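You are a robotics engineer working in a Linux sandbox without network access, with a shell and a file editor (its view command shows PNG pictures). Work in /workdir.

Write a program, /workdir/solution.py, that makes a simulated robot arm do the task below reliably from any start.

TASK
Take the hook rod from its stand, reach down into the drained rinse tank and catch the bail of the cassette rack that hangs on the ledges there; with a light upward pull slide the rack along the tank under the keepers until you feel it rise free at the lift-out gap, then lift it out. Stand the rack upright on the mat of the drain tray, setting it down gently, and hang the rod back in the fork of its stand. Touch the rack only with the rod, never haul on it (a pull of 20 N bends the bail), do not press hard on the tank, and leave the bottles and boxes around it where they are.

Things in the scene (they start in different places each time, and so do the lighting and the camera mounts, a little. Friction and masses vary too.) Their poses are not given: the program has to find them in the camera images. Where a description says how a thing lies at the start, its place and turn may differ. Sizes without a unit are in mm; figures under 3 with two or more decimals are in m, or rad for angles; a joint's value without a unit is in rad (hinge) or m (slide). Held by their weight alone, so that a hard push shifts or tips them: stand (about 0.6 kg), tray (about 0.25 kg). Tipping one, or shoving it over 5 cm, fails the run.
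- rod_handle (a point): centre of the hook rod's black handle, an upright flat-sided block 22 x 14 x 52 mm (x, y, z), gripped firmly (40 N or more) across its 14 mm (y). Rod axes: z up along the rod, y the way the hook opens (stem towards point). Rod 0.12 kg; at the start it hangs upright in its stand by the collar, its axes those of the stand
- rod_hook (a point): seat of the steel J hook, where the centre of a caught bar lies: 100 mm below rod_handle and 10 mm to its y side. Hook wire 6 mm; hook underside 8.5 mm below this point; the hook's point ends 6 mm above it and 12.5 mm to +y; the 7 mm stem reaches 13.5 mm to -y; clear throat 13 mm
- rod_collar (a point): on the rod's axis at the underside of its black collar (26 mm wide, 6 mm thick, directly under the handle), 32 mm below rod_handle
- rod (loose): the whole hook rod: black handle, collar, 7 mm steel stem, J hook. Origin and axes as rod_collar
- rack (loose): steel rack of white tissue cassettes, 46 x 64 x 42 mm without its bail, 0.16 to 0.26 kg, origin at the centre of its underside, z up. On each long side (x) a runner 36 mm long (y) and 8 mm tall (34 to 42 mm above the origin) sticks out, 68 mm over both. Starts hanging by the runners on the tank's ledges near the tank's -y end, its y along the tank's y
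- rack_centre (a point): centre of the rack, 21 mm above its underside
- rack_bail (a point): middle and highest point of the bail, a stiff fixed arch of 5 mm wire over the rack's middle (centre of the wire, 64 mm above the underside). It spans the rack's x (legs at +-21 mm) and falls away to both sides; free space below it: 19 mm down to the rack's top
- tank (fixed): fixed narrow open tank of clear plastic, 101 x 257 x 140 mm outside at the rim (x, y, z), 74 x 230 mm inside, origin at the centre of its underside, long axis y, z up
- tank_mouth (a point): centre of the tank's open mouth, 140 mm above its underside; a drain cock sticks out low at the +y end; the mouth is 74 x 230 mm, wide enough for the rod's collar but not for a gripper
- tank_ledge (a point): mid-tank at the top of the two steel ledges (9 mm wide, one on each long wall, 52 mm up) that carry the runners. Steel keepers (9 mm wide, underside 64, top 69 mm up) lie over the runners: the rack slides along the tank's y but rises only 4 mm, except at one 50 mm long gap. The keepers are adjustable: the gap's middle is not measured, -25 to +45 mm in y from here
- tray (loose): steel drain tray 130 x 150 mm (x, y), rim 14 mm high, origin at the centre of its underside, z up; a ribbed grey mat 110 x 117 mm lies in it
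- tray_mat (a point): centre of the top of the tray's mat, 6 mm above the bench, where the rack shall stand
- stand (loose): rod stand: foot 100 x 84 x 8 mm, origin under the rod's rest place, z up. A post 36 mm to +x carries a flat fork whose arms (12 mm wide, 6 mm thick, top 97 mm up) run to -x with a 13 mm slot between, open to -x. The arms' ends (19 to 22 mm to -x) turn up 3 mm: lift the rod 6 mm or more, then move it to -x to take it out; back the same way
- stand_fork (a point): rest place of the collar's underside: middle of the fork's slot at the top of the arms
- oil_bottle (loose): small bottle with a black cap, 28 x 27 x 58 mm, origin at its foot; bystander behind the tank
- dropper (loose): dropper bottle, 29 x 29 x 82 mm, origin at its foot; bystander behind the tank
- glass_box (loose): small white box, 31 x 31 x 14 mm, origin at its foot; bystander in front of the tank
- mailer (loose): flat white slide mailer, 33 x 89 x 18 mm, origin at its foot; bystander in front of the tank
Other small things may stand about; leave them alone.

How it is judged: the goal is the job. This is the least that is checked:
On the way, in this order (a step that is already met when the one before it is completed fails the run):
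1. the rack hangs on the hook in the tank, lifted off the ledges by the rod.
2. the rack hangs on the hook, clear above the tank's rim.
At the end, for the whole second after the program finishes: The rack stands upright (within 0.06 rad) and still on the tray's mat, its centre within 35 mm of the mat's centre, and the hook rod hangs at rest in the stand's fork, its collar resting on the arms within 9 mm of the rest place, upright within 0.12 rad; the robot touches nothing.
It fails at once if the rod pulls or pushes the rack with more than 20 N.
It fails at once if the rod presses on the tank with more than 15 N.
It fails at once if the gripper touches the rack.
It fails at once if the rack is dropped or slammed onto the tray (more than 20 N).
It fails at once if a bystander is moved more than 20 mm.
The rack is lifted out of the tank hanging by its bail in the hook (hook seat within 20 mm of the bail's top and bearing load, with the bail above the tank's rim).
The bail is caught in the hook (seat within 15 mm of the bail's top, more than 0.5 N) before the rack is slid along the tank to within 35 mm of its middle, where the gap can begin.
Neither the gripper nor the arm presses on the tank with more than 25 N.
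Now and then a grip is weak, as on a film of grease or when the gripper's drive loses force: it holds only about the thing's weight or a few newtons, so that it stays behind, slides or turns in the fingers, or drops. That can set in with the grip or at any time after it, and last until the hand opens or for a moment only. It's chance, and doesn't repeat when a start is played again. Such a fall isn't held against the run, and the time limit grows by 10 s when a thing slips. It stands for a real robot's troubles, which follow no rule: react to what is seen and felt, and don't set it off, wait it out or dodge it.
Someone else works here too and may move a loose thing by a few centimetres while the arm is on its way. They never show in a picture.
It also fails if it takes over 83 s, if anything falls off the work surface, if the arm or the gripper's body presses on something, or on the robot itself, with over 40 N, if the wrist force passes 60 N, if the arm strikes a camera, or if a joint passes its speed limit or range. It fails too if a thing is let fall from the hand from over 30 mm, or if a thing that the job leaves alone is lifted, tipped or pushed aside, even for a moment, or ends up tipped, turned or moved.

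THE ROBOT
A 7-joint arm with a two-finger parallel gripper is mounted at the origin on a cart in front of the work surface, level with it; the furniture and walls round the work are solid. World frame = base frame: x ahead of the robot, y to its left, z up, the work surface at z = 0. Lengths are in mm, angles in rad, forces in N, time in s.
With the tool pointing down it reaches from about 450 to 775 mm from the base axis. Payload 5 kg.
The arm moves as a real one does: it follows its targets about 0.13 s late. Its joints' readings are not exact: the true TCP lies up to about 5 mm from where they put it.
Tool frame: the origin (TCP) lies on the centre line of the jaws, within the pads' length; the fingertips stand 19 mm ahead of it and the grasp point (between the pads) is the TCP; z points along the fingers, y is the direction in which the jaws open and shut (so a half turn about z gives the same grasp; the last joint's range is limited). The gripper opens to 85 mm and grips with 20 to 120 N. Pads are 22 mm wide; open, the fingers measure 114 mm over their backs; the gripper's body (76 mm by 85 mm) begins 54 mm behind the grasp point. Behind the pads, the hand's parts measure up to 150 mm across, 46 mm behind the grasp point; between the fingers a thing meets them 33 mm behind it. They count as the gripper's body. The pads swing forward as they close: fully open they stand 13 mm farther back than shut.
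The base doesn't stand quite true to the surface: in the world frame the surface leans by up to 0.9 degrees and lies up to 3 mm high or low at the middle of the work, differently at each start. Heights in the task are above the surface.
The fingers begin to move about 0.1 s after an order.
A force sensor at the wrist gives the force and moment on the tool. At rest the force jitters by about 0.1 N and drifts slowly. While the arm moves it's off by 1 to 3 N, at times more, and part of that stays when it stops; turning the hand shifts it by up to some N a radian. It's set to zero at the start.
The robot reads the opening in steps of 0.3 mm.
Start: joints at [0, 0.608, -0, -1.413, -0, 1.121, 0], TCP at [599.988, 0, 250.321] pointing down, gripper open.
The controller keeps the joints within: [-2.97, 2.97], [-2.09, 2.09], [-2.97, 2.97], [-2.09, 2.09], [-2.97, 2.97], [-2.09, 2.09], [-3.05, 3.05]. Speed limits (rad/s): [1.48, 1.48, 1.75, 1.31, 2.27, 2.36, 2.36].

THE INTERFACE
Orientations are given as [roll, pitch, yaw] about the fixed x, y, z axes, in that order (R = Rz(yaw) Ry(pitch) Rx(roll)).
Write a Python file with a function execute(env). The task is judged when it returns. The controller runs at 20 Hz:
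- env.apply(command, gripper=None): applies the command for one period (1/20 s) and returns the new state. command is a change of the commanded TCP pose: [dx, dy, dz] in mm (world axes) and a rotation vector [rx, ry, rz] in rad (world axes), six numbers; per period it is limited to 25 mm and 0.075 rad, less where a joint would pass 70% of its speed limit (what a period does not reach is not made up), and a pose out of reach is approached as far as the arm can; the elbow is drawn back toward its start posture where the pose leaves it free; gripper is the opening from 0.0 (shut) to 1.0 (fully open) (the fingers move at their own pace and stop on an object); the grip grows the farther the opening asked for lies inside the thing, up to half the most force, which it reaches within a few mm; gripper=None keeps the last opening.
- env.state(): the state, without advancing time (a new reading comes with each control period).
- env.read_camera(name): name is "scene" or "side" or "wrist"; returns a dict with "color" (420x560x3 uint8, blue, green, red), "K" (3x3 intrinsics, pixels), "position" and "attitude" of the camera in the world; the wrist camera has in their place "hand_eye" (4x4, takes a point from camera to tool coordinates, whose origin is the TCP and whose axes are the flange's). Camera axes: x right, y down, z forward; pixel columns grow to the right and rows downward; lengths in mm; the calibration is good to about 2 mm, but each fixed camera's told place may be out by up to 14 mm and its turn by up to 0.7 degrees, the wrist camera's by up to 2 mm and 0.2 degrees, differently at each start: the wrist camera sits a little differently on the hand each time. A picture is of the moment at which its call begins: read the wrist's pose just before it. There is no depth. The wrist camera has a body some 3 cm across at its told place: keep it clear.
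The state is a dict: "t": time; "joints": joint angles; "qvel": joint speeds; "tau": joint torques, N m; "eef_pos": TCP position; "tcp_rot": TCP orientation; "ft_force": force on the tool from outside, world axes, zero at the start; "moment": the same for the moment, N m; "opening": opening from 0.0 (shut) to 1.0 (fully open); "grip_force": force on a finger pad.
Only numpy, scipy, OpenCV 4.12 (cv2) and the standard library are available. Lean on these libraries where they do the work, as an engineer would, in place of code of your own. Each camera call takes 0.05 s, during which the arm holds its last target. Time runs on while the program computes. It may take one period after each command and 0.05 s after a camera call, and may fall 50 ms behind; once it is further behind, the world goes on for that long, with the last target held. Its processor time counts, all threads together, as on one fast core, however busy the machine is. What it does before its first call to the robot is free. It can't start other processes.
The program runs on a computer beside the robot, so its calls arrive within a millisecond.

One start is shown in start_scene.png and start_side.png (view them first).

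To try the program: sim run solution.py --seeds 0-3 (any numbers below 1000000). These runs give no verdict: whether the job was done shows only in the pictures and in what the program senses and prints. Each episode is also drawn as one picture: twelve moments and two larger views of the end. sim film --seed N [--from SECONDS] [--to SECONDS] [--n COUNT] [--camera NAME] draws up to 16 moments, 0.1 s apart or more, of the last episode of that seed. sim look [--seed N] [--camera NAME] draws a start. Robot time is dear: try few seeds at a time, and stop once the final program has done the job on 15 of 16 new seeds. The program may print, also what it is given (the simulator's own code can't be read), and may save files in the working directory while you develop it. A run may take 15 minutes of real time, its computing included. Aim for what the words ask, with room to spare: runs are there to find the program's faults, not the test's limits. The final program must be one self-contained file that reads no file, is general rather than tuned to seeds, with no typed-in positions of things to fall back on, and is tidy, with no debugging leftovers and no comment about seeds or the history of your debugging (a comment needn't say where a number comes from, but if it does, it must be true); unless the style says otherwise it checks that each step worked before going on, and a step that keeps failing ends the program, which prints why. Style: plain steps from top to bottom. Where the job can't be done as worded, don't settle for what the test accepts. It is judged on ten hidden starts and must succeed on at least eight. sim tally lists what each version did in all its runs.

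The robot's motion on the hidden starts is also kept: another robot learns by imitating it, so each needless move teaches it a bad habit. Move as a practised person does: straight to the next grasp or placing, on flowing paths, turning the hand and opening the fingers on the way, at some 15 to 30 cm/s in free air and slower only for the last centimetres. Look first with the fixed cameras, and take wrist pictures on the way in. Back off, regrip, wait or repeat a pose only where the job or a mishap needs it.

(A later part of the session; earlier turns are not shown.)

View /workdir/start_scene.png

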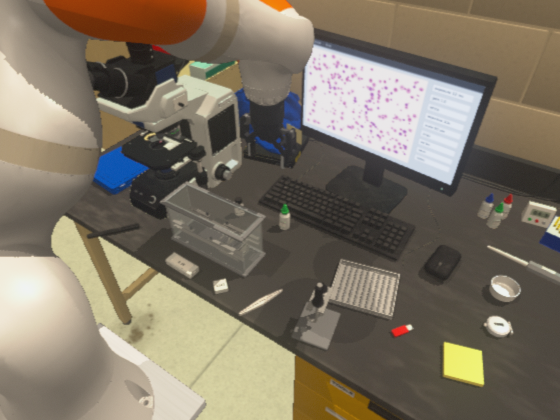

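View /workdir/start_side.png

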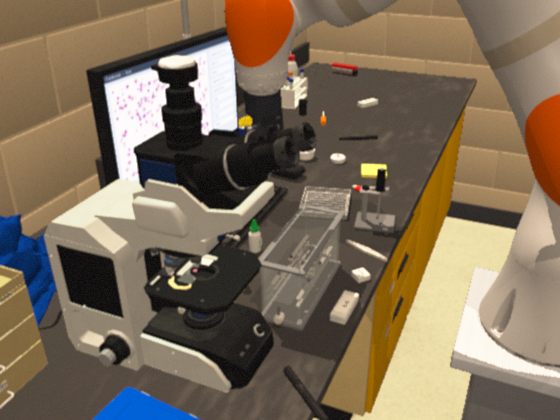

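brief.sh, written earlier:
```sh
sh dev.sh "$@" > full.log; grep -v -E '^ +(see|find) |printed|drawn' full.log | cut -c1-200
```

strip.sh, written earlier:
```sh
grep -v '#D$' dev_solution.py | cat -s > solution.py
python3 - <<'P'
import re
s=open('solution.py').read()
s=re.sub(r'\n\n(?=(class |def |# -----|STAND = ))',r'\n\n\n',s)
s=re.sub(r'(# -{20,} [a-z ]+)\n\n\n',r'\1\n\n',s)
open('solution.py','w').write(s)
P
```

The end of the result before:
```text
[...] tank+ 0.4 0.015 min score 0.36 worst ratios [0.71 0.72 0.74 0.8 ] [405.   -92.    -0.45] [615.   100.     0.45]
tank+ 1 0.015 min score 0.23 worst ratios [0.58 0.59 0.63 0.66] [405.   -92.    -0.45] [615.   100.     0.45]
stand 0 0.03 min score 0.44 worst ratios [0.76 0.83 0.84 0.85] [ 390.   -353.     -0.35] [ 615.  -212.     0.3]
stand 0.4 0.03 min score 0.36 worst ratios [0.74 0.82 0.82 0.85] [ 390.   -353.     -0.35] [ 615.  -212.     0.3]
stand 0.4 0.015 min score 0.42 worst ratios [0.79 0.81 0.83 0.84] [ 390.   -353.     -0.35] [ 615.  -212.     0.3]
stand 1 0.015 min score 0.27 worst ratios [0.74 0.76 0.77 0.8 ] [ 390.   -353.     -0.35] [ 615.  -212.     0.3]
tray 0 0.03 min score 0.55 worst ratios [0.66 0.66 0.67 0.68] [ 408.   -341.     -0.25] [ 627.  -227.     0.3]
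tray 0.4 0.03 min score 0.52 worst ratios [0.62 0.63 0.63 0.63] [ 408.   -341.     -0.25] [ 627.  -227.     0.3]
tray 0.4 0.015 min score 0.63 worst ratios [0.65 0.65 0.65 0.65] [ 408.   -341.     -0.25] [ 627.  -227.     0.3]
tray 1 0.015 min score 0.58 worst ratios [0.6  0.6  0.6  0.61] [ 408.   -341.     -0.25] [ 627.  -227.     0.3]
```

```bash
cd /workdir && cat dev_solution.py && cat t12.py && cat strip.sh brief.sh
```

```text
"""Lift the cassette rack out of the rinse tank with the hook rod, stand it on the tray and hang the rod back.

Units are mm, rad, N and s. The hand always points down, so its pose is [x, y, z, yaw].
"""
from collections import deque

import cv2
import numpy as np
from scipy.spatial.transform import Rotation

cv2.setNumThreads(1)

DT = 0.05
FAST, CARRY, NEAR, FINE, SLIDE = 260.0, 200.0, 120.0, 45.0, 30.0    # speeds
OPEN, SHUT = 0.55, 0.0
FIRM = 50.0             # a sound grip reads about 60 N
TRIES = 5

# Along the rod, from the underside of its collar.
GRIP_Z, CAP_Z, SEAT_Z, SEAT_Y = 33.0, 61.0, -68.0, 10.0
# Heights above the bench.
FORK_Z, RIM_Z, BAIL_IN_TANK_Z, BAIL_ON_MAT_Z = 97.0, 140.0, 82.0, 70.0
BAIL_Z = 64.0           # from the rack's underside to the top of its bail
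UNDER_BAIL = 12.5       # with the seat this far below the bail, the hook's point passes under it
RESTING = 25.5          # with the seat this far below the bail, the hook rests on the cassettes
BESIDE_BAIL = 20.0      # with the seat this far to -y, the hook's point passes beside it
RACK_WEIGHT = (1.6, 2.6)    # least and most
PULL = 4.5              # on the keepers while sliding
STIFFNESS = 20.0        # N/mm, of the arm when it pulls the rack against the keepers
TO_GAP_MIDDLE = 18.5    # from where the keepers stop holding the rack down


class Failed(Exception):
    """The job cannot go on."""


class Slipped(Exception):
    """The grip on the rod is weak, or the rod has moved in the fingers."""


# ---------------------------------------------------------------- shapes

def rot_z(a):
    c, s = np.cos(a), np.sin(a)
    return np.array([[c, -s, 0], [s, c, 0], [0, 0, 1.0]])


def axes(pose):
    """Axes of a thing whose pose also has its lean: [x, y, z, yaw, lean about x, lean about y]."""
    return Rotation.from_rotvec([*pose[4:], 0]).as_matrix() @ rot_z(pose[3])


def placed(model, pose):
    R = axes(pose)
    return model[:, :3] @ R.T + pose[:3], model[:, 3:5] @ R[:, :2].T


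def edge(a, b, z, dark, step, weight=1.0):
    """Samples of a level edge from a to b; `dark` points to its darker side. Rows: x, y, z, nx, ny, weight."""
    n = max(1, round(np.hypot(b[0] - a[0], b[1] - a[1]) / step))
    u = (np.arange(n)[:, None] + 0.5) / n
    return np.hstack([np.add(a, u * np.subtract(b, a)), np.tile([z, *dark, weight], (n, 1))])


def box(x0, x1, y0, y1, z, step, sign=1, weight=1.0):
    """Outline of a level rectangle, brighter (sign 1) or darker (sign -1) than what is round it."""
    sides = [((x0, y0), (x0, y1), (-sign, 0)), ((x1, y0), (x1, y1), (sign, 0)),
             ((x0, y0), (x1, y0), (0, -sign)), ((x0, y1), (x1, y1), (0, sign))]
    return np.vstack([edge(a, b, z, dark, step, weight) for a, b, dark in sides])


def disc(x, z, radius, n, sign=1, arc=np.pi):
    """Outline of a level disc on the x axis, or the part of it within `arc` of +x."""
    a = ((np.arange(n) + 0.5) / n * 2 - 1) * arc
    c, s = np.cos(a), np.sin(a)
    return np.column_stack([x + radius * c, radius * s, np.full(n, z), sign * c, sign * s, np.ones(n)])


STAND = np.vstack([box(-44.8, 54.8, -41.75, 41.75, 5, 7),                           # foot
                   edge((-19, 18.35), (49, 18.35), 96, (0, 1), 4),                  # fork
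                   edge((-19, -18.35), (49, -18.35), 96, (0, -1), 4),
                   edge((48.7, -18), (48.7, 18), 96, (1, 0), 4),
                   edge((23.5, -5), (23.5, 5), 96, (-1, 0), 3),
                   disc(36, 101, 10, 20, -1)])                                      # black knob on the post
TANK = np.vstack([box(-50.15, 50.15, -128.25, 128.25, RIM_Z, 10),                   # rim, outside and inside
                  box(-37.45, 37.45, -115.5, 115.5, RIM_Z, 10, -1),
                  edge((-37.6, -112), (-37.6, -50), 69, (-1, 0), 8),                # keepers, where no gap can be
                  edge((-37.6, 70), (-37.6, 112), 69, (-1, 0), 8),
                  edge((45.3, -120), (45.3, 120), 4, (1, 0), 12),                   # base
                  edge((-25, 127.6), (40, 127.6), 4, (0, 1), 6)])
TRAY = np.vstack([box(-65, 65, -75, 75, 14, 8)]
                 + [edge((-50, y + 2.8 * s), (50, y + 2.8 * s), 6, (0, -s), 25, 0.3)    # ribs of the mat
                    for y in range(-56, 57, 14) for s in (-1, 1)])
RACK = np.vstack([edge((-20, 32 * s), (18, 32 * s), 42, (0, s), 3) for s in (-1, 1)]            # top frame
                 + [edge((-20, 29.5 * s), (18, 29.5 * s), 42, (0, -s), 2) for s in (-1, 1)]
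                 + [edge((-20.5, -29), (-20.5, 29), 42, (1, 0), 4)]
                 + [edge((-12, 2.5 * s), (12, 2.5 * s), 62, (0, s), 3) for s in (-1, 1)]        # bail
                 + [box(-18.5, -14.5, y - 2.5, y + 2.5, 38, 5) for y in (-22.5, -15, -7.5, 15, 22.5)])  # cassettes' ends
CAP = disc(0, CAP_Z, 5.5, 16)                                                       # bright, on top of the handle
ROD = np.vstack([CAP, disc(0, 1, 13, 10, -1, 0.9)])                                 # with the black collar's front


def grid(*ranges):
    """All combinations of the values in some (start, stop, step) ranges, one to a row."""
    return np.stack(np.meshgrid(*(np.arange(a, b + step / 2, step) for a, b, step in ranges)), -1).reshape(-1, len(ranges))


def moved(pose, x, y, z):
    """A hand pose, shifted along its own axes."""
    return pose + [*rot_z(pose[3]) @ [x, y, z], 0]


# ---------------------------------------------------------------- seeing

class View:
    """A picture and the place of the camera that took it."""

    def __init__(self, shot, state):
        self.K = np.array(shot["K"])
        self.time, self.tcp = state["t"], np.array(state["eef_pos"])
        tool = Rotation.from_euler("xyz", state["tcp_rot"]).as_matrix()
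        self.hand = tool * [1, -1, -1]          # the hand's axes, z up
        if "hand_eye" in shot:
            eye = np.array(shot["hand_eye"])
            self.R, self.p = tool @ eye[:3, :3], self.tcp + tool @ eye[:3, 3]
        else:
            self.R, self.p = Rotation.from_euler("xyz", shot["attitude"]).as_matrix(), np.array(shot["position"])
        self.gray = cv2.cvtColor(shot["color"], cv2.COLOR_BGR2GRAY).astype(np.float32)
        self.log = np.log(self.gray + 15)       # edges keep their strength in shadow

    def project(self, points):
        q = (points - self.p) @ (self.K @ self.R.T).T
        return q[..., :2] / q[..., 2:]

    def inside(self, px):
        return ((px > 3) & (px < np.array(self.gray.shape[::-1]) - 4)).all(-1)

    @staticmethod
    def sample(image, px):
        return cv2.remap(image, px.astype(np.float32), None, cv2.INTER_LINEAR, borderMode=cv2.BORDER_REPLICATE)

    def contrast(self, points, normals):
        """For each row of edge samples, how well the picture darkens along their normals (0 to 1)."""
        px = self.project(points)
        n = self.project(points + normals) - px
        n /= np.linalg.norm(n, axis=-1, keepdims=True)
        drop = self.sample(self.log, px - 0.8 * n) - self.sample(self.log, px + 0.8 * n)
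        return np.mean(drop / (abs(drop) + 0.06), axis=1)

    def search(self, model, centre, reach, yaws, res):
        """The pose within `reach` of `centre` at which the most of the model's edges show, and their share."""
        bins = 24
        nx, ny = (2 * int(r / res) + 1 for r in reach)
        pad = int(np.hypot(model[:, 0], model[:, 1]).max() / res) + 2
        first = np.array(centre[:2]) - res * np.array([nx // 2, ny // 2])
        slopes, maps = {}, {}
        for z in np.unique(model[:, 2]):
            plane = np.column_stack([[res, 0, 0], [0, res, 0], [*(first - pad * res), centre[2] + z] - self.p])
            flat = cv2.warpPerspective(self.log, self.K @ self.R.T @ plane, (nx + 2 * pad, ny + 2 * pad),
                                       flags=cv2.INTER_LINEAR | cv2.WARP_INVERSE_MAP, borderMode=cv2.BORDER_REPLICATE)
            gx, gy = cv2.Sobel(flat, -1, 1, 0, scale=1 / 8), cv2.Sobel(flat, -1, 0, 1, scale=1 / 8)
            size = cv2.magnitude(gx, gy) + 0.03
            slopes[z] = gx / size, gy / size
        best, best_pose = -1, None
        for yaw in yaws:
            cells = np.rint(model[:, :2] @ rot_z(yaw)[:2, :2].T / res).astype(int) + pad
            ways = np.rint((np.arctan2(model[:, 4], model[:, 3]) + yaw) * bins / (2 * np.pi)).astype(int) % bins
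            total = np.zeros((ny, nx), np.float32)
            for (i, j), z, k in zip(cells.tolist(), model[:, 2].tolist(), ways.tolist()):
                if (z, k) not in maps:
                    a = k * 2 * np.pi / bins
                    maps[z, k] = np.maximum(cv2.addWeighted(slopes[z][0], -np.cos(a), slopes[z][1], -np.sin(a), 0), 0) ** 2
                total += maps[z, k][j:j + ny, i:i + nx]
            _, top, _, where = cv2.minMaxLoc(total)
            if top > best:
                best, best_pose = top, np.array([*(first + res * np.array(where)), centre[2], yaw, 0, 0])
        return best_pose, best / len(model)

    def edge_offsets(self, model, pose, span):
        """Pixels from each model edge to the picture's edge, their slopes against the pose, and their weights."""
        points, normals = placed(model, pose)
        px = self.project(points)
        along = self.project(points + np.cross([0, 0, 1], normals)) - px
        along /= np.linalg.norm(along, axis=1, keepdims=True)
        n = along[:, ::-1] * [1, -1]
        n *= np.sign(np.sum(n * (self.project(points + normals) - px), 1))[:, None]
        steps = np.arange(-span - 1, span + 1.01, 0.5)
        line = px[:, None] + steps[:, None] * n[:, None]
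        profile = sum(self.sample(self.gray, line + k * along[:, None]) for k in (-1, 0, 1)) / 3
        drop = profile[:, :-2] - profile[:, 2:]
        peak = (drop[:, 1:-1] >= drop[:, :-2]) & (drop[:, 1:-1] > drop[:, 2:])
        merit = peak * np.minimum(drop[:, 1:-1] / (profile[:, 2:-2] + 15), 0.12) / (1 + (steps[2:-2] / span) ** 2)
        rows, k = np.arange(len(px)), merit.argmax(1)
        a, b, c = drop[rows, k], drop[rows, k + 1], drop[rows, k + 2]
        offsets = steps[k + 2] + 0.25 * (a - c) / np.minimum(a - 2 * b + c, -1e-6)
        found = self.inside(px) & (merit[rows, k] > 0.02)
        turns = [np.cross(axis, points - pose[:3]) / 100 for axis in np.eye(3)[[2, 0, 1]]]
        slopes = np.column_stack([np.sum(n * (self.project(points + d) - px), 1) for d in (*np.eye(3), *turns)])
        return np.where(found, offsets, 0), slopes, found * model[:, 5]

    def match(self, model, pose):
        """The share of the model's edges that lie on an edge of the picture."""
        offsets, _, weights = self.edge_offsets(model, pose, 2)
        return np.mean((weights > 0) & (abs(offsets) < 1))


def fit(views, model, pose, z_spread):
    """Robust least-squares fit of the model's edges to the pictures, starting from `pose`."""
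    expected, pose = pose * [1, 1, 1, 1, 0, 0], pose.copy()
    unit = np.array([1, 1, 1, 0.01, 0.01, 0.01])
    prior = np.diag([0.01, 0.01, 4 / z_spread ** 2, 0.01, 4, 4])
    for span in (4, 3, 2, 2):
        r, J, w = map(np.concatenate, zip(*(view.edge_offsets(model, pose, span) for view in views)))
        step = np.zeros(6)
        for _ in range(5):
            trust = w / (1 + (3 * (r - J @ step) / span) ** 2) ** 2
            step = np.linalg.solve(J.T @ (J * trust[:, None]) + prior,
                                   J.T @ (trust * r) + prior @ ((expected - pose) / unit))
        pose += step * unit
    return pose


class Thing:
    """A thing that stands on the bench: found by the scene camera, then followed by the wrist camera."""

    def __init__(self, name, model, scene, reach, least_match):
        self.name, self.model, self.reach, self.least_match = name, model, reach, least_match
        self.views, self.z_spread = [], 3.0
        pose, score = scene.search(model, (540, -80, 0), (230, 400), np.arange(-0.8, 0.81, 0.05), 3)
        if score < 0.25:
            raise Failed(f"cannot find the {name}")
        self.pose = fit([scene], model, pose, 0.3) * [1, 1, 1, 1, 0, 0]

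    def at(self, x, y, z):
        """Place and yaw of a point given in the thing's own axes."""
        return np.array([*self.pose[:3] + axes(self.pose) @ [x, y, z], self.pose[3]])

    def local(self, place):
        return (place[:3] - self.pose[:3]) @ axes(self.pose)

    def follow(self, view):
        """Refine the pose with a new picture, or start afresh from it if the thing is somewhere else."""
        if view.inside(view.project(placed(self.model, self.pose)[0])).mean() < 0.65:
            return
        pose, _ = view.search(self.model, self.pose, (self.reach,) * 2, self.pose[3] + np.arange(-0.24, 0.25, 0.04), 2)
        pose = fit([view], self.model, pose, self.z_spread)
        match = view.match(self.model, pose)
        if match < self.least_match:
            return
        views = self.views[-2:] + [view]
        joint = max((fit(views, self.model, start, self.z_spread) for start in (self.pose, pose)),
                    key=lambda candidate: sum(v.match(self.model, candidate) for v in views))
        if view.match(self.model, joint) > match - 0.15:
            self.views, self.pose = views, joint
        else:
            self.views, self.pose = [view], pose
        print('   see', self.name, len(self.views), (self.pose * [1, 1, 1, 100, 100, 100]).round(1), round(match, 2), view.tcp.round())  #D

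    def find(self, part, z, offsets, views):
        """Which of the offsets (x, y) of a part at height z on this thing the pictures show best, and how well."""
        R = axes(self.pose)
        points = part[:, :3] @ R.T + (self.at(0, 0, z)[:3] + offsets @ R[:, :2].T)[:, None]
        votes = np.mean([view.contrast(points, part[:, 3:5] @ R[:, :2].T) for view in views], 0)
        print('   find', self.name, offsets[votes.argmax()], votes.max().round(2), votes[abs(offsets - offsets[votes.argmax()]).max(1) > 3].max().round(2))  #D
        return offsets[votes.argmax()], votes.max()


class Rod:
    """How the rod lies in the hand: where its collar was at the grip, and how far it has slid and turned since."""

    WAYS = grid((-4, 42, 0.5), (-0.5, 0.5, 0.02))       # slide, turn

    def __init__(self, view, z):
        places = grid((-9, 9, 0.25), (-3, 3, 0.25), (z, z, 1))
        votes = view.contrast((CAP[:, :3] + places[:, None]) @ view.hand.T + view.tcp, CAP[:, 3:5] @ view.hand[:, :2].T)
        self.collar, self.slide, self.turn = places[votes.argmax()], 0.0, 0.0
        self.at_grip = self.way = self.votes(view).argmax()
        print('   rod', self.collar, votes.max().round(2), self.WAYS[self.way])  #D

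    def votes(self, view):
        """How well the cap and collar in the picture fit each way of lying."""
        x = self.collar[0] + ROD[:, 0]
        z = self.collar[2] + ROD[:, 2] - self.WAYS[:, :1]
        c, s = np.cos(self.WAYS[:, 1:]), np.sin(self.WAYS[:, 1:])
        points = np.stack([c * x + s * z, np.broadcast_to(self.collar[1] + ROD[:, 1], z.shape), c * z - s * x], -1)
< truncated lines 286-603 >
...r_keepers(self):
        """Slide towards +y with a light pull, and on to the gap's middle once the keepers no longer hold it down."""
        arm = self.arm
        along = np.array([*axes(self.tank.pose)[:2, 1], 0, 0])
        self.kept_y = self.rack_y
        top = self.hand_in_tank(self.rack_y, BAIL_IN_TANK_Z + 9)[2]
        if not (self.at_keepers() or arm.creep(top, 2.5, until=self.at_keepers)):
            return False
        self.hanging = arm.load(11, ago=3)
        pose, speed, climb = moved(arm.pose, 0, 0, 0.25), 0.0, 0.0
        kept_z = pose[2]
        self.say("keeper", self.hanging - self.empty, arm.pose[2] - top + 9)  #D
        while self.kept_y < 40:
            pull = self.pull()
            self.rack_y = self.tank.local(self.seat())[1]
            if self.pull(2) > 0.4 * PULL:
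                kept_z, self.kept_y = arm.pose[2], self.rack_y
            if self.rack_y - self.kept_y < 2:
                climb += 0.012 * (PULL - pull) / STIFFNESS      # learns the keepers' slope
                pose[2] += 0.2 * (PULL - pull) / STIFFNESS + climb
            else:
                pose[2] = min(pose[2] + 0.1, kept_z + 2)
            left = self.kept_y + TO_GAP_MIDDLE - self.rack_y - (pose - arm.pose) @ along
            if left < 0.3:
                return True
            if pull > 3 * PULL or np.linalg.norm(arm.forces[-1][:2]) > 7:
                arm.put(moved(arm.pose, 0, -1, -1))
                return False
            speed = min(speed + 5, SLIDE, 3 + 8 * left)
            pose += along * speed * DT
            arm.put(pose)
        return False

    def find_gap(self):
        """Slide the rack to the lift-out gap and feel it rise free there."""
        arm = self.arm
        for _ in range(3):
            level = arm.sent[-1][2]
            if self.kept_y is not None:     # a further try starts well under the keepers
                back = max(self.kept_y - 10, -72)
                arm.go(moved(arm.sent[-1], 0, back - self.rack_y, 0), SLIDE, within=1)
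                self.rack_y = back
            if self.slide_under_keepers():
                self.say("gap", self.kept_y, self.rack_y)  #D
                if not arm.creep(arm.pose[2] + 7, 10, until=lambda: self.pull() > 3):
                    self.watch_rod(arm.look())
                    if self.rack_hangs(expected=True):
                        return
                arm.stop()
            self.watch_rod(arm.look())
            print("the rack did not rise free")
            arm.go(moved(arm.pose, 0, 0, level - arm.pose[2]), FINE, within=0.5)
        raise Failed("cannot find the lift-out gap")

    def lift_out(self):
        y = self.tank.local(self.seat())[1]
        self.wary = self.hook_at_rack = False       # with the rack in the air there is nowhere to renew the grip
        self.arm.go(self.hand_in_tank(y, BAIL_IN_TANK_Z + 24), FINE)
        self.arm.go(self.hand_in_tank(y, RIM_Z + BAIL_Z + 32), NEAR, watch=self.watch_rod)
        self.say("out", self.pull(8))  #D
        if not self.rack_hangs(expected=True):
            raise Failed("the rack has come off the hook")

    def over_mat(self, height):
        """The hand's pose with the rack so high over the mat's middle; off the middle it keeps above the tray's rim."""
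        hand = self.hand_for_seat(self.tray.at(0, 0, BAIL_ON_MAT_Z))
        centred = np.linalg.norm(hand[:2] - self.arm.trail[-1][:2]) < 5
        return moved(hand, 0, 0, height if centred else max(height, 20))

    def carry_to_tray(self):
        self.arm.go(lambda: self.over_mat(RIM_Z + 10), CARRY, watch=self.watch_tray)
        self.make_sure(self.tray, lambda: self.over_mat(RIM_Z + 10), self.watch_tray)
        self.arm.go(lambda: self.over_mat(45), CARRY, watch=self.watch_tray)

    def feel_for_mat(self):
        """Lower the rack through the mat's height; says whether its weight was felt to come off the hook.

        The force reading wanders, so the touch is taken as the best single step in all readings on the way down.
        """
        arm = self.arm
        mat = self.hand_for_seat(self.tray.at(0, 0, BAIL_ON_MAT_Z))[2]
        seats, loads = [], []

        def note():
            seats.append(self.seat())
            loads.append(arm.load())

        for depth in (8, 16):
            arm.creep(mat - depth, 18, until=note)
            n = len(loads)
            k = max(range(2, n - 2), key=lambda i: (np.mean(loads[:i]) - np.mean(loads[i:])) * np.sqrt(i * (n - i)))
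            self.say("step", np.round(loads, 1), k)  #D
            if np.mean(loads[:k]) - np.mean(loads[k:]) > 0.45 * RACK_WEIGHT[0]:
                self.hanging, self.empty = np.mean(loads[:k]), np.mean(loads[k:])
                self.bail_on_tray = seats[k - 1]
                return True
        return False

    def set_down(self):
        """Stand the rack on the mat, and see that it is in the middle."""
        arm = self.arm
        for _ in range(3):
            arm.go(lambda: self.over_mat(14), NEAR, watch=self.watch_tray)
            arm.go(lambda: self.over_mat(5), 30, within=4, watch=self.watch_tray)
            if not self.feel_for_mat():
                raise Failed("the rack's weight does not come off the hook over the mat")
            view = arm.look()
            self.tray.follow(view)
            self.say("down", self.tray.local(self.bail_on_tray).round(1))  #D
            if np.linalg.norm(self.tray.local(self.bail_on_tray)[:2]) < 12:
                self.rack_on_tray = self.hook_at_rack = self.wary = True
                self.watch_rod(view)
                return
            print("the tray has moved")
            arm.go(moved(arm.pose, 0, 0, 26), FINE, within=8)
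        raise Failed("cannot set the rack down in the middle of the mat")

    def unhook(self, bail):
        """Take the hook out from under the bail and up past it."""
        arm = self.arm
        arm.go(self.hand_for_seat(moved(bail, 0, 0, -UNDER_BAIL)), FINE, within=5)
        arm.go(self.hand_for_seat(moved(bail, 0, -BESIDE_BAIL, -UNDER_BAIL)), FINE, within=6)
        self.wary = self.hook_at_rack = False
        arm.go(self.hand_for_seat(moved(bail, 0, -BESIDE_BAIL, 10)), NEAR)

    def leave_rack(self):
        """Unhook the rack on the tray, and feel that it stays behind."""
        arm = self.arm

        def beside(z):
            return self.hand_for_seat(moved(self.bail_on_tray, 0, -BESIDE_BAIL, z))

        for _ in range(2):
            self.unhook(self.bail_on_tray)
            arm.go(beside(58), NEAR)
            self.say("left", self.pull(8), self.weight())  #D
            if not self.rack_hangs(expected=False):
                return
            print("the rack may still be on the hook")
            arm.go(beside(7), NEAR, within=2)
            if not self.feel_for_mat():
                arm.go(beside(58), NEAR)
                return
        raise Failed("the hook does not come free of the bail")

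    def hang_rod(self):
        """Bring the rod into the fork from its open side, lower it until the collar is felt to rest, and let go."""
        arm, stand = self.arm, self.stand

        def collar_at(x, above):
            return self.hand_for_collar(stand.at(x, 0, FORK_Z + above))

        def collar(hand):
            return stand.local(moved(hand, *self.rod.offset(0, 0))) - [0, 0, FORK_Z]

        def before_fork():
            x, y, _ = collar(arm.trail[-1])
            return collar_at(-40, 30 if np.hypot(x + 40, y) < 16 else 102)

        self.wary = False
        x, y, z = collar(arm.trail[-1])
        if not (-55 < x < 15 and abs(y) < 6):
            clear = max(z, 102)         # the hook passes over the fork and its post
            arm.go(lambda: collar_at(-42, clear), FAST, watch=self.watch_stand)
            self.make_sure(stand, lambda: collar_at(-42, clear), self.watch_stand)
        if collar(arm.trail[-1])[2] > 30:
            arm.go(before_fork, NEAR, within=40, watch=self.watch_stand)
        if collar(arm.pose)[2] > 2:
            arm.go(lambda: collar_at(0, 14), NEAR, watch=self.watch_stand)
            arm.go(lambda: collar_at(0, 2), FINE, within=1.5, watch=self.watch_rod)
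            carried = arm.load(4)
            arm.creep(collar_at(0, -4.5)[2], 3.5, until=lambda: arm.load() < carried - 1.5)
            arm.stop()
        self.say("rest", collar(arm.pose))  #D
        self.rod = None
        arm.set_fingers(OPEN, lambda state: state["opening"] > 0.3)

    def leave_rod(self):
        """Draw the hand back; says whether the rod hangs in its place."""
        self.arm.go(moved(self.arm.trail[-1], 0, 0, 65), NEAR, within=4)
        self.watch_stand(self.arm.look())
        self.say("end", self.rod_place)  #D
        if self.rod_place is None:
            raise Failed("the rod is not to be seen in the fork")
        return np.linalg.norm(self.rod_place) < 6

    # ---- after a slip

    def renew_grip_on_rack(self, bail):
        """Stand the hook on the cassettes, then open and shut the fingers."""
        arm = self.arm
        if self.seat()[2] > bail[2] - RESTING + 2:
            arm.go(self.hand_for_seat(moved(bail, 0, 0, 3 - RESTING)), FINE, within=1)
            carried = arm.load(4)
            arm.creep(arm.pose[2] - 7, 4, until=lambda: arm.load() < carried - 1.5)
            arm.stop()
        self.renewals += 1
        arm.grip = 0.3 if self.renewals == 1 else OPEN      # briefly, as the rod stands free meanwhile
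        arm.wait(0.15 if self.renewals == 1 else 0.25)
        arm.set_fingers(SHUT, lambda state: state["grip_force"] > FIRM)
        self.rod.follow(arm.look())
        arm.go(moved(arm.pose, 0, 0, RESTING - UNDER_BAIL), FINE, within=3, limit=18)

    def recover(self):
        """Get a sound grip again, or put the rod in its stand to take it anew."""
        arm = self.arm
        self.wary = False
        arm.brake()
        at_stand = np.linalg.norm(self.stand.local(arm.pose)[:2]) < 60
        if not self.rod:
            if not at_stand:
                raise Failed("the rod has fallen, and this program cannot pick it up")
            arm.set_fingers(OPEN, lambda state: state["opening"] > 0.4)
            return
        arm.go(arm.sent[-1], FINE, within=1)
        self.rod.follow(arm.look())
        if self.hook_at_rack and self.rack_on_tray:
            self.renew_grip_on_rack(self.bail_on_tray)
            return
        if self.hook_at_rack:
            _, y, z = self.tank.local(self.seat())
            self.hook_at_rack = y > self.rack_y - 10 or z < BAIL_IN_TANK_Z - 8      # or it was still on its way down
        if self.hook_at_rack:
            bail = self.tank.at(0, self.rack_y, BAIL_IN_TANK_Z)
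            self.renew_grip_on_rack(bail)
            self.say("renewed", self.rod.slide, self.rod.turn)  #D
            if self.renewals == 1 and self.rod.slide < 12 and abs(self.rod.turn) < 0.07:
                self.wary = True
                return
            self.rack_range = (self.rack_y - 10, self.rack_y + 10)
            self.unhook(bail)
        if not at_stand:
            lead = arm.trail[-1]
            arm.go(moved(lead, 0, 0, max(0, self.hand_in_tank(0, RIM_Z + 45)[2] - lead[2])), NEAR)
        self.hang_rod()


def work(job):
    """The steps that are still to be done; says whether the job is finished."""
    if not job.rack_on_tray:
        if not job.rod:
            job.take_rod()
        job.catch_bail()
        job.find_gap()
        job.lift_out()
        job.carry_to_tray()
        job.set_down()
    if job.hook_at_rack:
        job.leave_rack()
    if not job.rod:
        job.take_rod()
    job.hang_rod()
    return job.leave_rod()


def execute(env):
    try:
        job, slipped = Job(env), False
        for _ in range(TRIES):
            try:
                if slipped:
                    job.recover()
                    slipped = False
                if work(job):
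                    off_mat = np.linalg.norm(job.tray.local(job.bail_on_tray)[:2])
                    print(f"done: rack set down {off_mat:.0f} mm from the mat's centre, "
                          f"rod hangs {np.linalg.norm(job.rod_place):.0f} mm from its rest place")
                    return
            except Slipped as why:
                print(f"{job.arm.state['t']:.1f} s: {why}")
                slipped = True
        raise Failed("the rod keeps slipping or will not hang in its place")
    except Failed as why:
        print("stopped:", why)
import pickle,glob,numpy as np,cv2,sys
from solution import *
np.set_printoptions(precision=2,suppress=True,linewidth=220)
def vol(self,model,centre,reach,yaws,res,neg,eps=.03):
    bins=24;nx,ny=(2*int(r/res)+1 for r in reach);pad=int(np.hypot(model[:,0],model[:,1]).max()/res)+2
    first=np.array(centre[:2])-res*np.array([nx//2,ny//2]);slopes,maps={},{}
    for z in np.unique(model[:,2]):
        plane=np.column_stack([[res,0,0],[0,res,0],[*(first-pad*res),centre[2]+z]-self.p])
        flat=cv2.warpPerspective(self.log,self.K@self.R.T@plane,(nx+2*pad,ny+2*pad),flags=cv2.INTER_LINEAR|cv2.WARP_INVERSE_MAP,borderMode=cv2.BORDER_REPLICATE)
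        gx,gy=cv2.Sobel(flat,-1,1,0,scale=1/8),cv2.Sobel(flat,-1,0,1,scale=1/8);size=cv2.magnitude(gx,gy)+eps;slopes[z]=gx/size,gy/size
    out=[]
    for yaw in yaws:
        cells=np.rint(model[:,:2]@rot_z(yaw)[:2,:2].T/res).astype(int)+pad
        ways=np.rint((np.arctan2(model[:,4],model[:,3])+yaw)*bins/(2*np.pi)).astype(int)%bins;total=np.zeros((ny,nx),np.float32)
        for (i,j),z,k in zip(cells.tolist(),model[:,2].tolist(),ways.tolist()):
            if (z,k) not in maps:
                a=k*2*np.pi/bins;c=cv2.addWeighted(slopes[z][0],-np.cos(a),slopes[z][1],-np.sin(a),0)
                maps[z,k]=np.maximum(c,0)**2*(1+neg)-neg*(slopes[z][0]**2+slopes[z][1]**2)
            total+=maps[z,k][j:j+ny,i:i+nx]
        out.append(total/len(model))
    V=np.array(out);m=V.max(0);j,i=np.unravel_index(m.argmax(),m.shape);Y,X=np.mgrid[:ny,:nx]
    return np.r_[first+res*np.array([i,j]),yaws[V[:,j,i].argmax()]],m.max(),m[np.hypot(X-i,Y-j)*res>35].max()
D=[(f,pickle.load(open(f,'rb'))) for f in sorted(glob.glob('d/s*.pkl'))];V=[View(d['scene'],d['state']) for f,d in D]
T2=np.vstack([TANK,edge((-45.3,-125),(-45.3,125),2,(-1,0),10),edge((-45,-127.6),(45,-127.6),2,(0,-1),8)])
for nm,m in (('tank',TANK),('tank+',T2),('stand',STAND),('tray',TRAY)):
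  for neg,eps in ((0,.03),(.4,.03),(.4,.015),(1,.015)):
    r=[vol(v,m,(540,-80,0),(230,400),np.arange(-.8,.81,.05),3,neg,eps) for v in V];P=np.array([q[0] for q in r]);a=np.array([q[1] for q in r]);b=np.array([q[2] for q in r])
    print(nm,neg,eps,'min score %.2f'%a.min(),'worst ratios',np.sort(b/a)[-4:],P.min(0),P.max(0))
grep -v '#D$' dev_solution.py | cat -s > solution.py
python3 - <<'P'
import re
s=open('solution.py').read()
s=re.sub(r'\n\n(?=(class |def |# -----|STAND = ))',r'\n\n\n',s)
s=re.sub(r'(# -{20,} [a-z ]+)\n\n\n',r'\1\n\n',s)
open('solution.py','w').write(s)
P
sh dev.sh "$@" > full.log; grep -v -E '^ +(see|find) |printed|drawn' full.log | cut -c1-200
```

```bash
cd /workdir && sed -n 284,606p dev_solution.py
```

```text
        c, s = np.cos(self.WAYS[:, 1:]), np.sin(self.WAYS[:, 1:])
        points = np.stack([c * x + s * z, np.broadcast_to(self.collar[1] + ROD[:, 1], z.shape), c * z - s * x], -1)
        return view.contrast(points @ view.hand.T + view.tcp, ROD[:, 3:5] @ view.hand[:, :2].T)

    def follow(self, view):
        """Update from a picture; says whether the rod has moved in the fingers or is not to be seen."""
        votes = self.votes(view)
        slide, turn = self.WAYS[votes.argmax()] - self.WAYS[self.at_grip]
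        if votes.max() < 0.45:
            return True
        if votes.max() - votes[self.way] < 0.15 or abs(slide - self.slide) < 1.2 and abs(turn - self.turn) < 0.05:
            return False
        self.way, self.slide, self.turn = votes.argmax(), slide, turn
        print('   rod moved', slide, turn, votes.max())  #D
        return True

    def offset(self, y, z):
        """From the TCP to a point of the rod, in the hand's axes."""
        return Rotation.from_rotvec([0, self.turn, 0]).apply(self.collar + [0, y, z - self.slide])


# ---------------------------------------------------------------- moving

class Arm:
    """Moves the hand. A leading point runs along straight legs and the hand follows its smoothed trail."""

    SMOOTHING = np.array([1, 2, 2, 2, 2, 2, 2, 2, 2, 1]) / 18     # about as long as one swing of the hanging rack

    def __init__(self, env):
        self.env, self.state = env, env.state()
        self.sent = deque([self.pose] * 3, maxlen=3)
        self.expected = self.pose
        self.forces = deque([np.array(self.state["ft_force"])], maxlen=16)
        self.grip, self.next_look = None, 0.0
        self.after_period = lambda: None
        self.hold(self.pose)

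    @property
    def pose(self):
        return np.array([*self.state["eef_pos"], self.state["tcp_rot"][2]])

    def load(self, periods=1, ago=0):
        """The downward force on the hand, averaged over some periods that ended `ago` periods back."""
        return -np.mean(list(self.forces)[::-1][ago:ago + periods], axis=0)[2]

    def send(self, pose):
        """One control period. What the controller cut from earlier commands is made up, judged by the arm's lag."""
        change, before = pose - self.sent[-1], self.state["t"]
        self.state = self.env.apply([*change[:3], 0, 0, change[3]], self.grip)
        self.forces.append(np.array(self.state["ft_force"]))
        for target in [self.sent[-1]] * (round((self.state["t"] - before) / DT) - 1) + [pose.copy()]:
            self.sent.append(target)
            self.expected += 0.52 * (0.55 * self.sent[1] + 0.45 * self.sent[0] - self.expected)
        lost = self.pose - self.expected
        if np.linalg.norm(lost[:3]) > 1 and np.linalg.norm(self.forces[-1]) < 8:
            self.sent = deque([target + lost for target in self.sent], maxlen=3)
            self.expected += lost
            print('   lost', self.state['t'], lost.round(1))  #D
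        self.after_period()

    def hold(self, pose):
        self.trail = deque([pose.copy()] * len(self.SMOOTHING), maxlen=len(self.SMOOTHING))

    def put(self, pose):
        """One period without smoothing, for moves that are steered by feel."""
        self.hold(pose)
        self.send(pose)

    def look(self, camera="wrist"):
        state = self.env.state()
        return View(self.env.read_camera(camera), state)

    def lead(self, goal, speed):
        """Advance the leading point by one period; gives the smoothed pose."""
        here = self.trail[-1]
        gap = goal - here
        outward = abs(gap[:2] @ here[:2]) / np.linalg.norm(here[:2])        # the elbow limits this speed
        periods = max(np.linalg.norm(gap[:3]) / speed, outward / 155, abs(gap[3]) / 0.8) / DT
        self.trail.append(here + gap / max(periods, 1))
        return self.SMOOTHING @ self.trail

    def go(self, goal, speed, within=None, watch=None, limit=13.0):
        """Head for `goal` (a pose, or a function that gives it), passing wrist pictures to `watch` on the way.

        Returns while still moving, so that the next leg blends in, or else once the hand is `within` so many mm.
        """
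        aim = goal if callable(goal) else lambda: goal
        deadline = self.state["t"] + 8
        while self.state["t"] < deadline:
            pose = self.lead(aim(), speed)
            if watch and self.state["t"] >= self.next_look:
                self.send((pose + self.lead(aim(), speed)) / 2)     # the picture takes a period of its own
                self.next_look = self.state["t"] + 0.29
                watch(self.look())
            else:
                self.send(pose)
            if np.linalg.norm(self.forces[-1]) > limit:
                self.put(self.pose + [*self.forces[-1] / STIFFNESS, 0])
                raise Failed("the hand ran into something")
            if np.linalg.norm(self.trail[-1][:3] - aim()[:3]) < 0.5:
                if within is None or np.linalg.norm(self.pose[:3] - aim()[:3]) < within:
                    return
        raise Failed("the hand does not reach its goal")

    def creep(self, z, speed, until=lambda: False):
        """Straight up or down to height z, unsmoothed. Stops short and returns True if `until()` comes true."""
        pose = self.sent[-1].copy()
        while abs(z - pose[2]) > 1e-6:
            pose[2] += np.clip(z - pose[2], -speed * DT, speed * DT)
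            self.put(pose)
            if until():
                return True
        return False

    def wait(self, seconds):
        for _ in range(round(seconds / DT)):
            self.send(self.lead(self.trail[-1], FINE))

    def stop(self):
        """Take back what is left of the move."""
        self.put(self.pose)

    def brake(self):
        """Come to rest from any speed, gently enough for a weak grip."""
        stride = (self.sent[-1] - self.sent[0]) / 2
        if np.linalg.norm(stride[:3]) < 3:
            self.stop()
            return
        for share in (0.8, 0.6, 0.4, 0.2):
            self.put(self.sent[-1] + share * stride)

    def set_fingers(self, opening, done):
        """Work the fingers until `done(state)` is true; says whether it came true."""
        self.grip = opening
        for _ in range(16):
            self.wait(DT)
            if done(self.state):
                return True
        return False


# ---------------------------------------------------------------- the job

class Job:
    def __init__(self, env):
        self.arm = Arm(env)
        self.arm.after_period = self.feel_grip
        scene = self.arm.look("scene")
        self.stand = Thing("stand", STAND, scene, reach=70, least_match=0.55)
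        self.tank = Thing("tank", TANK, scene, reach=30, least_match=0.42)
        self.tray = Thing("tray", TRAY, scene, reach=70, least_match=0.55)
        self.tank.follow(self.arm.look())
        self.rod = None                     # while it is in the hand
        self.wary = False                   # while set, a slip of the rod interrupts the step
        self.rod_place = np.zeros(2)        # where the rod hangs, in the stand's axes
        self.rack_range = (-84.0, -34.0)    # along the tank: where to look for the rack,
        self.rack_y = None                  # where it is,
        self.kept_y = None                  # and where the keepers were last felt
        self.hook_at_rack = self.rack_on_tray = False
        self.bail_on_tray = None
        self.renewals = 0                   # of the grip, with the hook standing on the rack
        self.empty = self.hanging = 0.0     # load on the hand without and with the rack

    def say(self, *a): print(round(self.arm.state["t"], 2), *a, self.arm.pose.round(2), self.arm.forces[-1].round(1), round(self.arm.state["grip_force"]))  #D

    # ---- where the rod is

    def hand_for_collar(self, place):
        return moved(place, *-self.rod.offset(0, 0))

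    def hand_for_seat(self, place):
        return moved(place, *-self.rod.offset(SEAT_Y, SEAT_Z))

    def hand_in_tank(self, y, z):
        """The hand's pose that puts the hook's seat in the tank's middle plane; the rod leans as the bench does."""
        return moved(self.tank.at(0, y, z - SEAT_Z), *-self.rod.offset(SEAT_Y, SEAT_Z) + [0, 0, SEAT_Z])

    def seat(self):
        return moved(self.arm.pose, *self.rod.offset(SEAT_Y, SEAT_Z))

    # ---- what the hook carries

    def weight(self):
        return np.clip(self.hanging - self.empty, *RACK_WEIGHT)

    def pull(self, periods=1):
        """The pull on the bail beyond the rack's weight."""
        return self.arm.load(periods) - self.hanging

    def at_keepers(self):
        return self.arm.load() > self.empty + RACK_WEIGHT[1] + 1.4

    def rack_hangs(self, expected):
        """Whether the rising hook carries the rack. An unexpected reading is taken again with the hand at rest."""
        least = -self.weight() * (0.7 if expected else 0.4)
        if (self.pull(8) - 0.4 > least) == expected:        # rising, the sensor reads a little heavy
            return expected
        self.arm.wait(1.0)
        return self.pull(8) > least

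    # ---- watching

    def feel_grip(self):
        if self.rod and self.arm.state["opening"] < 0.1:
            self.rod = None
            raise Slipped("the rod slid out of the fingers")
        if self.rod and self.wary and self.arm.state["grip_force"] < FIRM:
            raise Slipped("the grip went weak")

    def watch_rod(self, view):
        if self.rod.follow(view) and self.wary:
            raise Slipped("the rod moved in the fingers")

    def watch_stand(self, view):
        self.stand.follow(view)
        if self.rod:
            self.watch_rod(view)
        elif view in self.stand.views:
            place, vote = self.stand.find(CAP, FORK_Z, grid((-16, 16, 0.5), (-5, 5, 0.5)), [view])
            self.rod_place = place if vote > 0.45 else None

    def watch_tank(self, view):
        self.watch_rod(view)
        self.tank.follow(view)
        if view in self.tank.views:
            views = [v for v in self.tank.views if view.time - v.time < 1.5]
            place, vote = self.tank.find(RACK, BAIL_IN_TANK_Z - BAIL_Z, grid((-3, 3, 1), (*self.rack_range, 0.5)), views)
            if vote > 0.25:
                self.rack_y = place[1]

    def watch_tray(self, view):
        self.watch_rod(view)
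        self.tray.follow(view)

    def make_sure(self, thing, goal, watch):
        """Stay above a thing until the wrist camera has a fresh picture of it."""
        def fresh():
            return thing.views and self.arm.state["t"] - thing.views[-1].time < 0.8
        give_up = self.arm.state["t"] + 2
        while not fresh():
            if self.arm.state["t"] > give_up:
                raise Failed(f"the wrist camera does not find the {thing.name}")
            self.arm.go(goal, NEAR, watch=watch)

    # ---- steps

    def take_rod(self):
        arm, stand = self.arm, self.stand

        def handle(above=0.0):
            place = stand.at(*(self.rod_place if self.rod_place is not None else (0, 0)), FORK_Z + GRIP_Z)
            astride = np.linalg.norm(place[:2] - arm.trail[-1][:2]) < 14
            return moved(place, 0, 0, above if astride else 75)

        arm.grip = OPEN
        if np.linalg.norm(handle()[:2] - arm.pose[:2]) > 14:
            arm.go(lambda: handle(75), FAST, watch=self.watch_stand)
            self.make_sure(stand, lambda: handle(75), self.watch_stand)
        arm.go(handle, NEAR, within=1, watch=self.watch_stand)
        if self.rod_place is None:
            raise Failed("the rod is not in its stand")
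        if not arm.set_fingers(SHUT, lambda state: state["grip_force"] > 1 and state["opening"] < 0.18):
            raise Slipped("the fingers closed on nothing")
        self.rod = Rod(arm.look(), stand.at(0, 0, FORK_Z)[2] - arm.pose[2])
        self.wary, stand.z_spread = True, 0.1
        self.say("gripped")  #D
        arm.go(self.hand_for_collar(stand.at(*self.rod_place, FORK_Z + 11)), FINE, within=7, limit=35)
        self.watch_rod(arm.look())
        arm.go(self.hand_for_collar(stand.at(-40, 0, FORK_Z + 25)), NEAR, watch=self.watch_rod)
        arm.go(self.hand_for_collar(stand.at(-42, 0, RIM_Z + 18 - SEAT_Z)), FAST, watch=self.watch_rod)

    def reach_into_tank(self):
        """Bring the hook down on the bail's -y side."""
        arm = self.arm

        def beside(z):
            y = np.mean(self.rack_range) if self.rack_y is None else self.rack_y
            return self.hand_in_tank(max(y - BESIDE_BAIL, -90), z)      # the collar must clear the end wall

        self.rack_y = None
        arm.go(lambda: beside(RIM_Z + 45), FAST, watch=self.watch_tank)
        arm.go(lambda: beside(RIM_Z + 18), NEAR, watch=self.watch_tank)
        self.make_sure(self.tank, lambda: beside(RIM_Z + 18), self.watch_tank)
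        arm.go(lambda: beside(RIM_Z - 10), NEAR, watch=self.watch_tank)
        if self.rack_y is None:
            raise Failed("cannot see the rack in the tank")
        self.hook_at_rack = True
        arm.go(lambda: beside(BAIL_IN_TANK_Z), NEAR, watch=self.watch_tank)
        arm.go(beside(BAIL_IN_TANK_Z - UNDER_BAIL), FINE, within=5)
        self.say("beside", self.rack_y)  #D

    def catch_bail(self):
        """Pass the hook under the bail and rise until the rack hangs between the ledges and the keepers."""
        arm = self.arm

        def lifting():
            return arm.load(2) > self.empty + 0.9

        for _ in range(3):
            if not self.hook_at_rack:
                self.reach_into_tank()
            arm.go(self.hand_in_tank(self.rack_y, BAIL_IN_TANK_Z - UNDER_BAIL), FINE, within=7)
            arm.go(self.hand_in_tank(self.rack_y, BAIL_IN_TANK_Z - 3), FINE, within=2.5)
            self.watch_rod(arm.look())
            self.empty = arm.load(6)
            bail = self.hand_in_tank(self.rack_y, BAIL_IN_TANK_Z)[2]
            if arm.creep(bail + 2.5, 6, until=lifting):
                self.say("caught", arm.pose[2] - bail)  #D
                arm.creep(min(arm.pose[2] + 2.2, bail + 3), 5, until=self.at_keepers)
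                return
            if arm.creep(bail + 8, 2.5, until=lifting):
                self.say("caught late", arm.pose[2] - bail)  #D
                return
            self.watch_rod(arm.look())
            print("the hook missed the bail")
            arm.go(self.hand_in_tank(self.rack_y, RIM_Z + 40), NEAR, watch=self.watch_rod)
            self.hook_at_rack = False
        raise Failed("the hook keeps missing the bail")

    def slide_under_keepers(self):
        """Slide towards +y with a light pull, and on to the gap's middle once the keepers no longer hold it down."""
        arm = self.arm
        along = np.array([*axes(self.tank.pose)[:2, 1], 0, 0])
```

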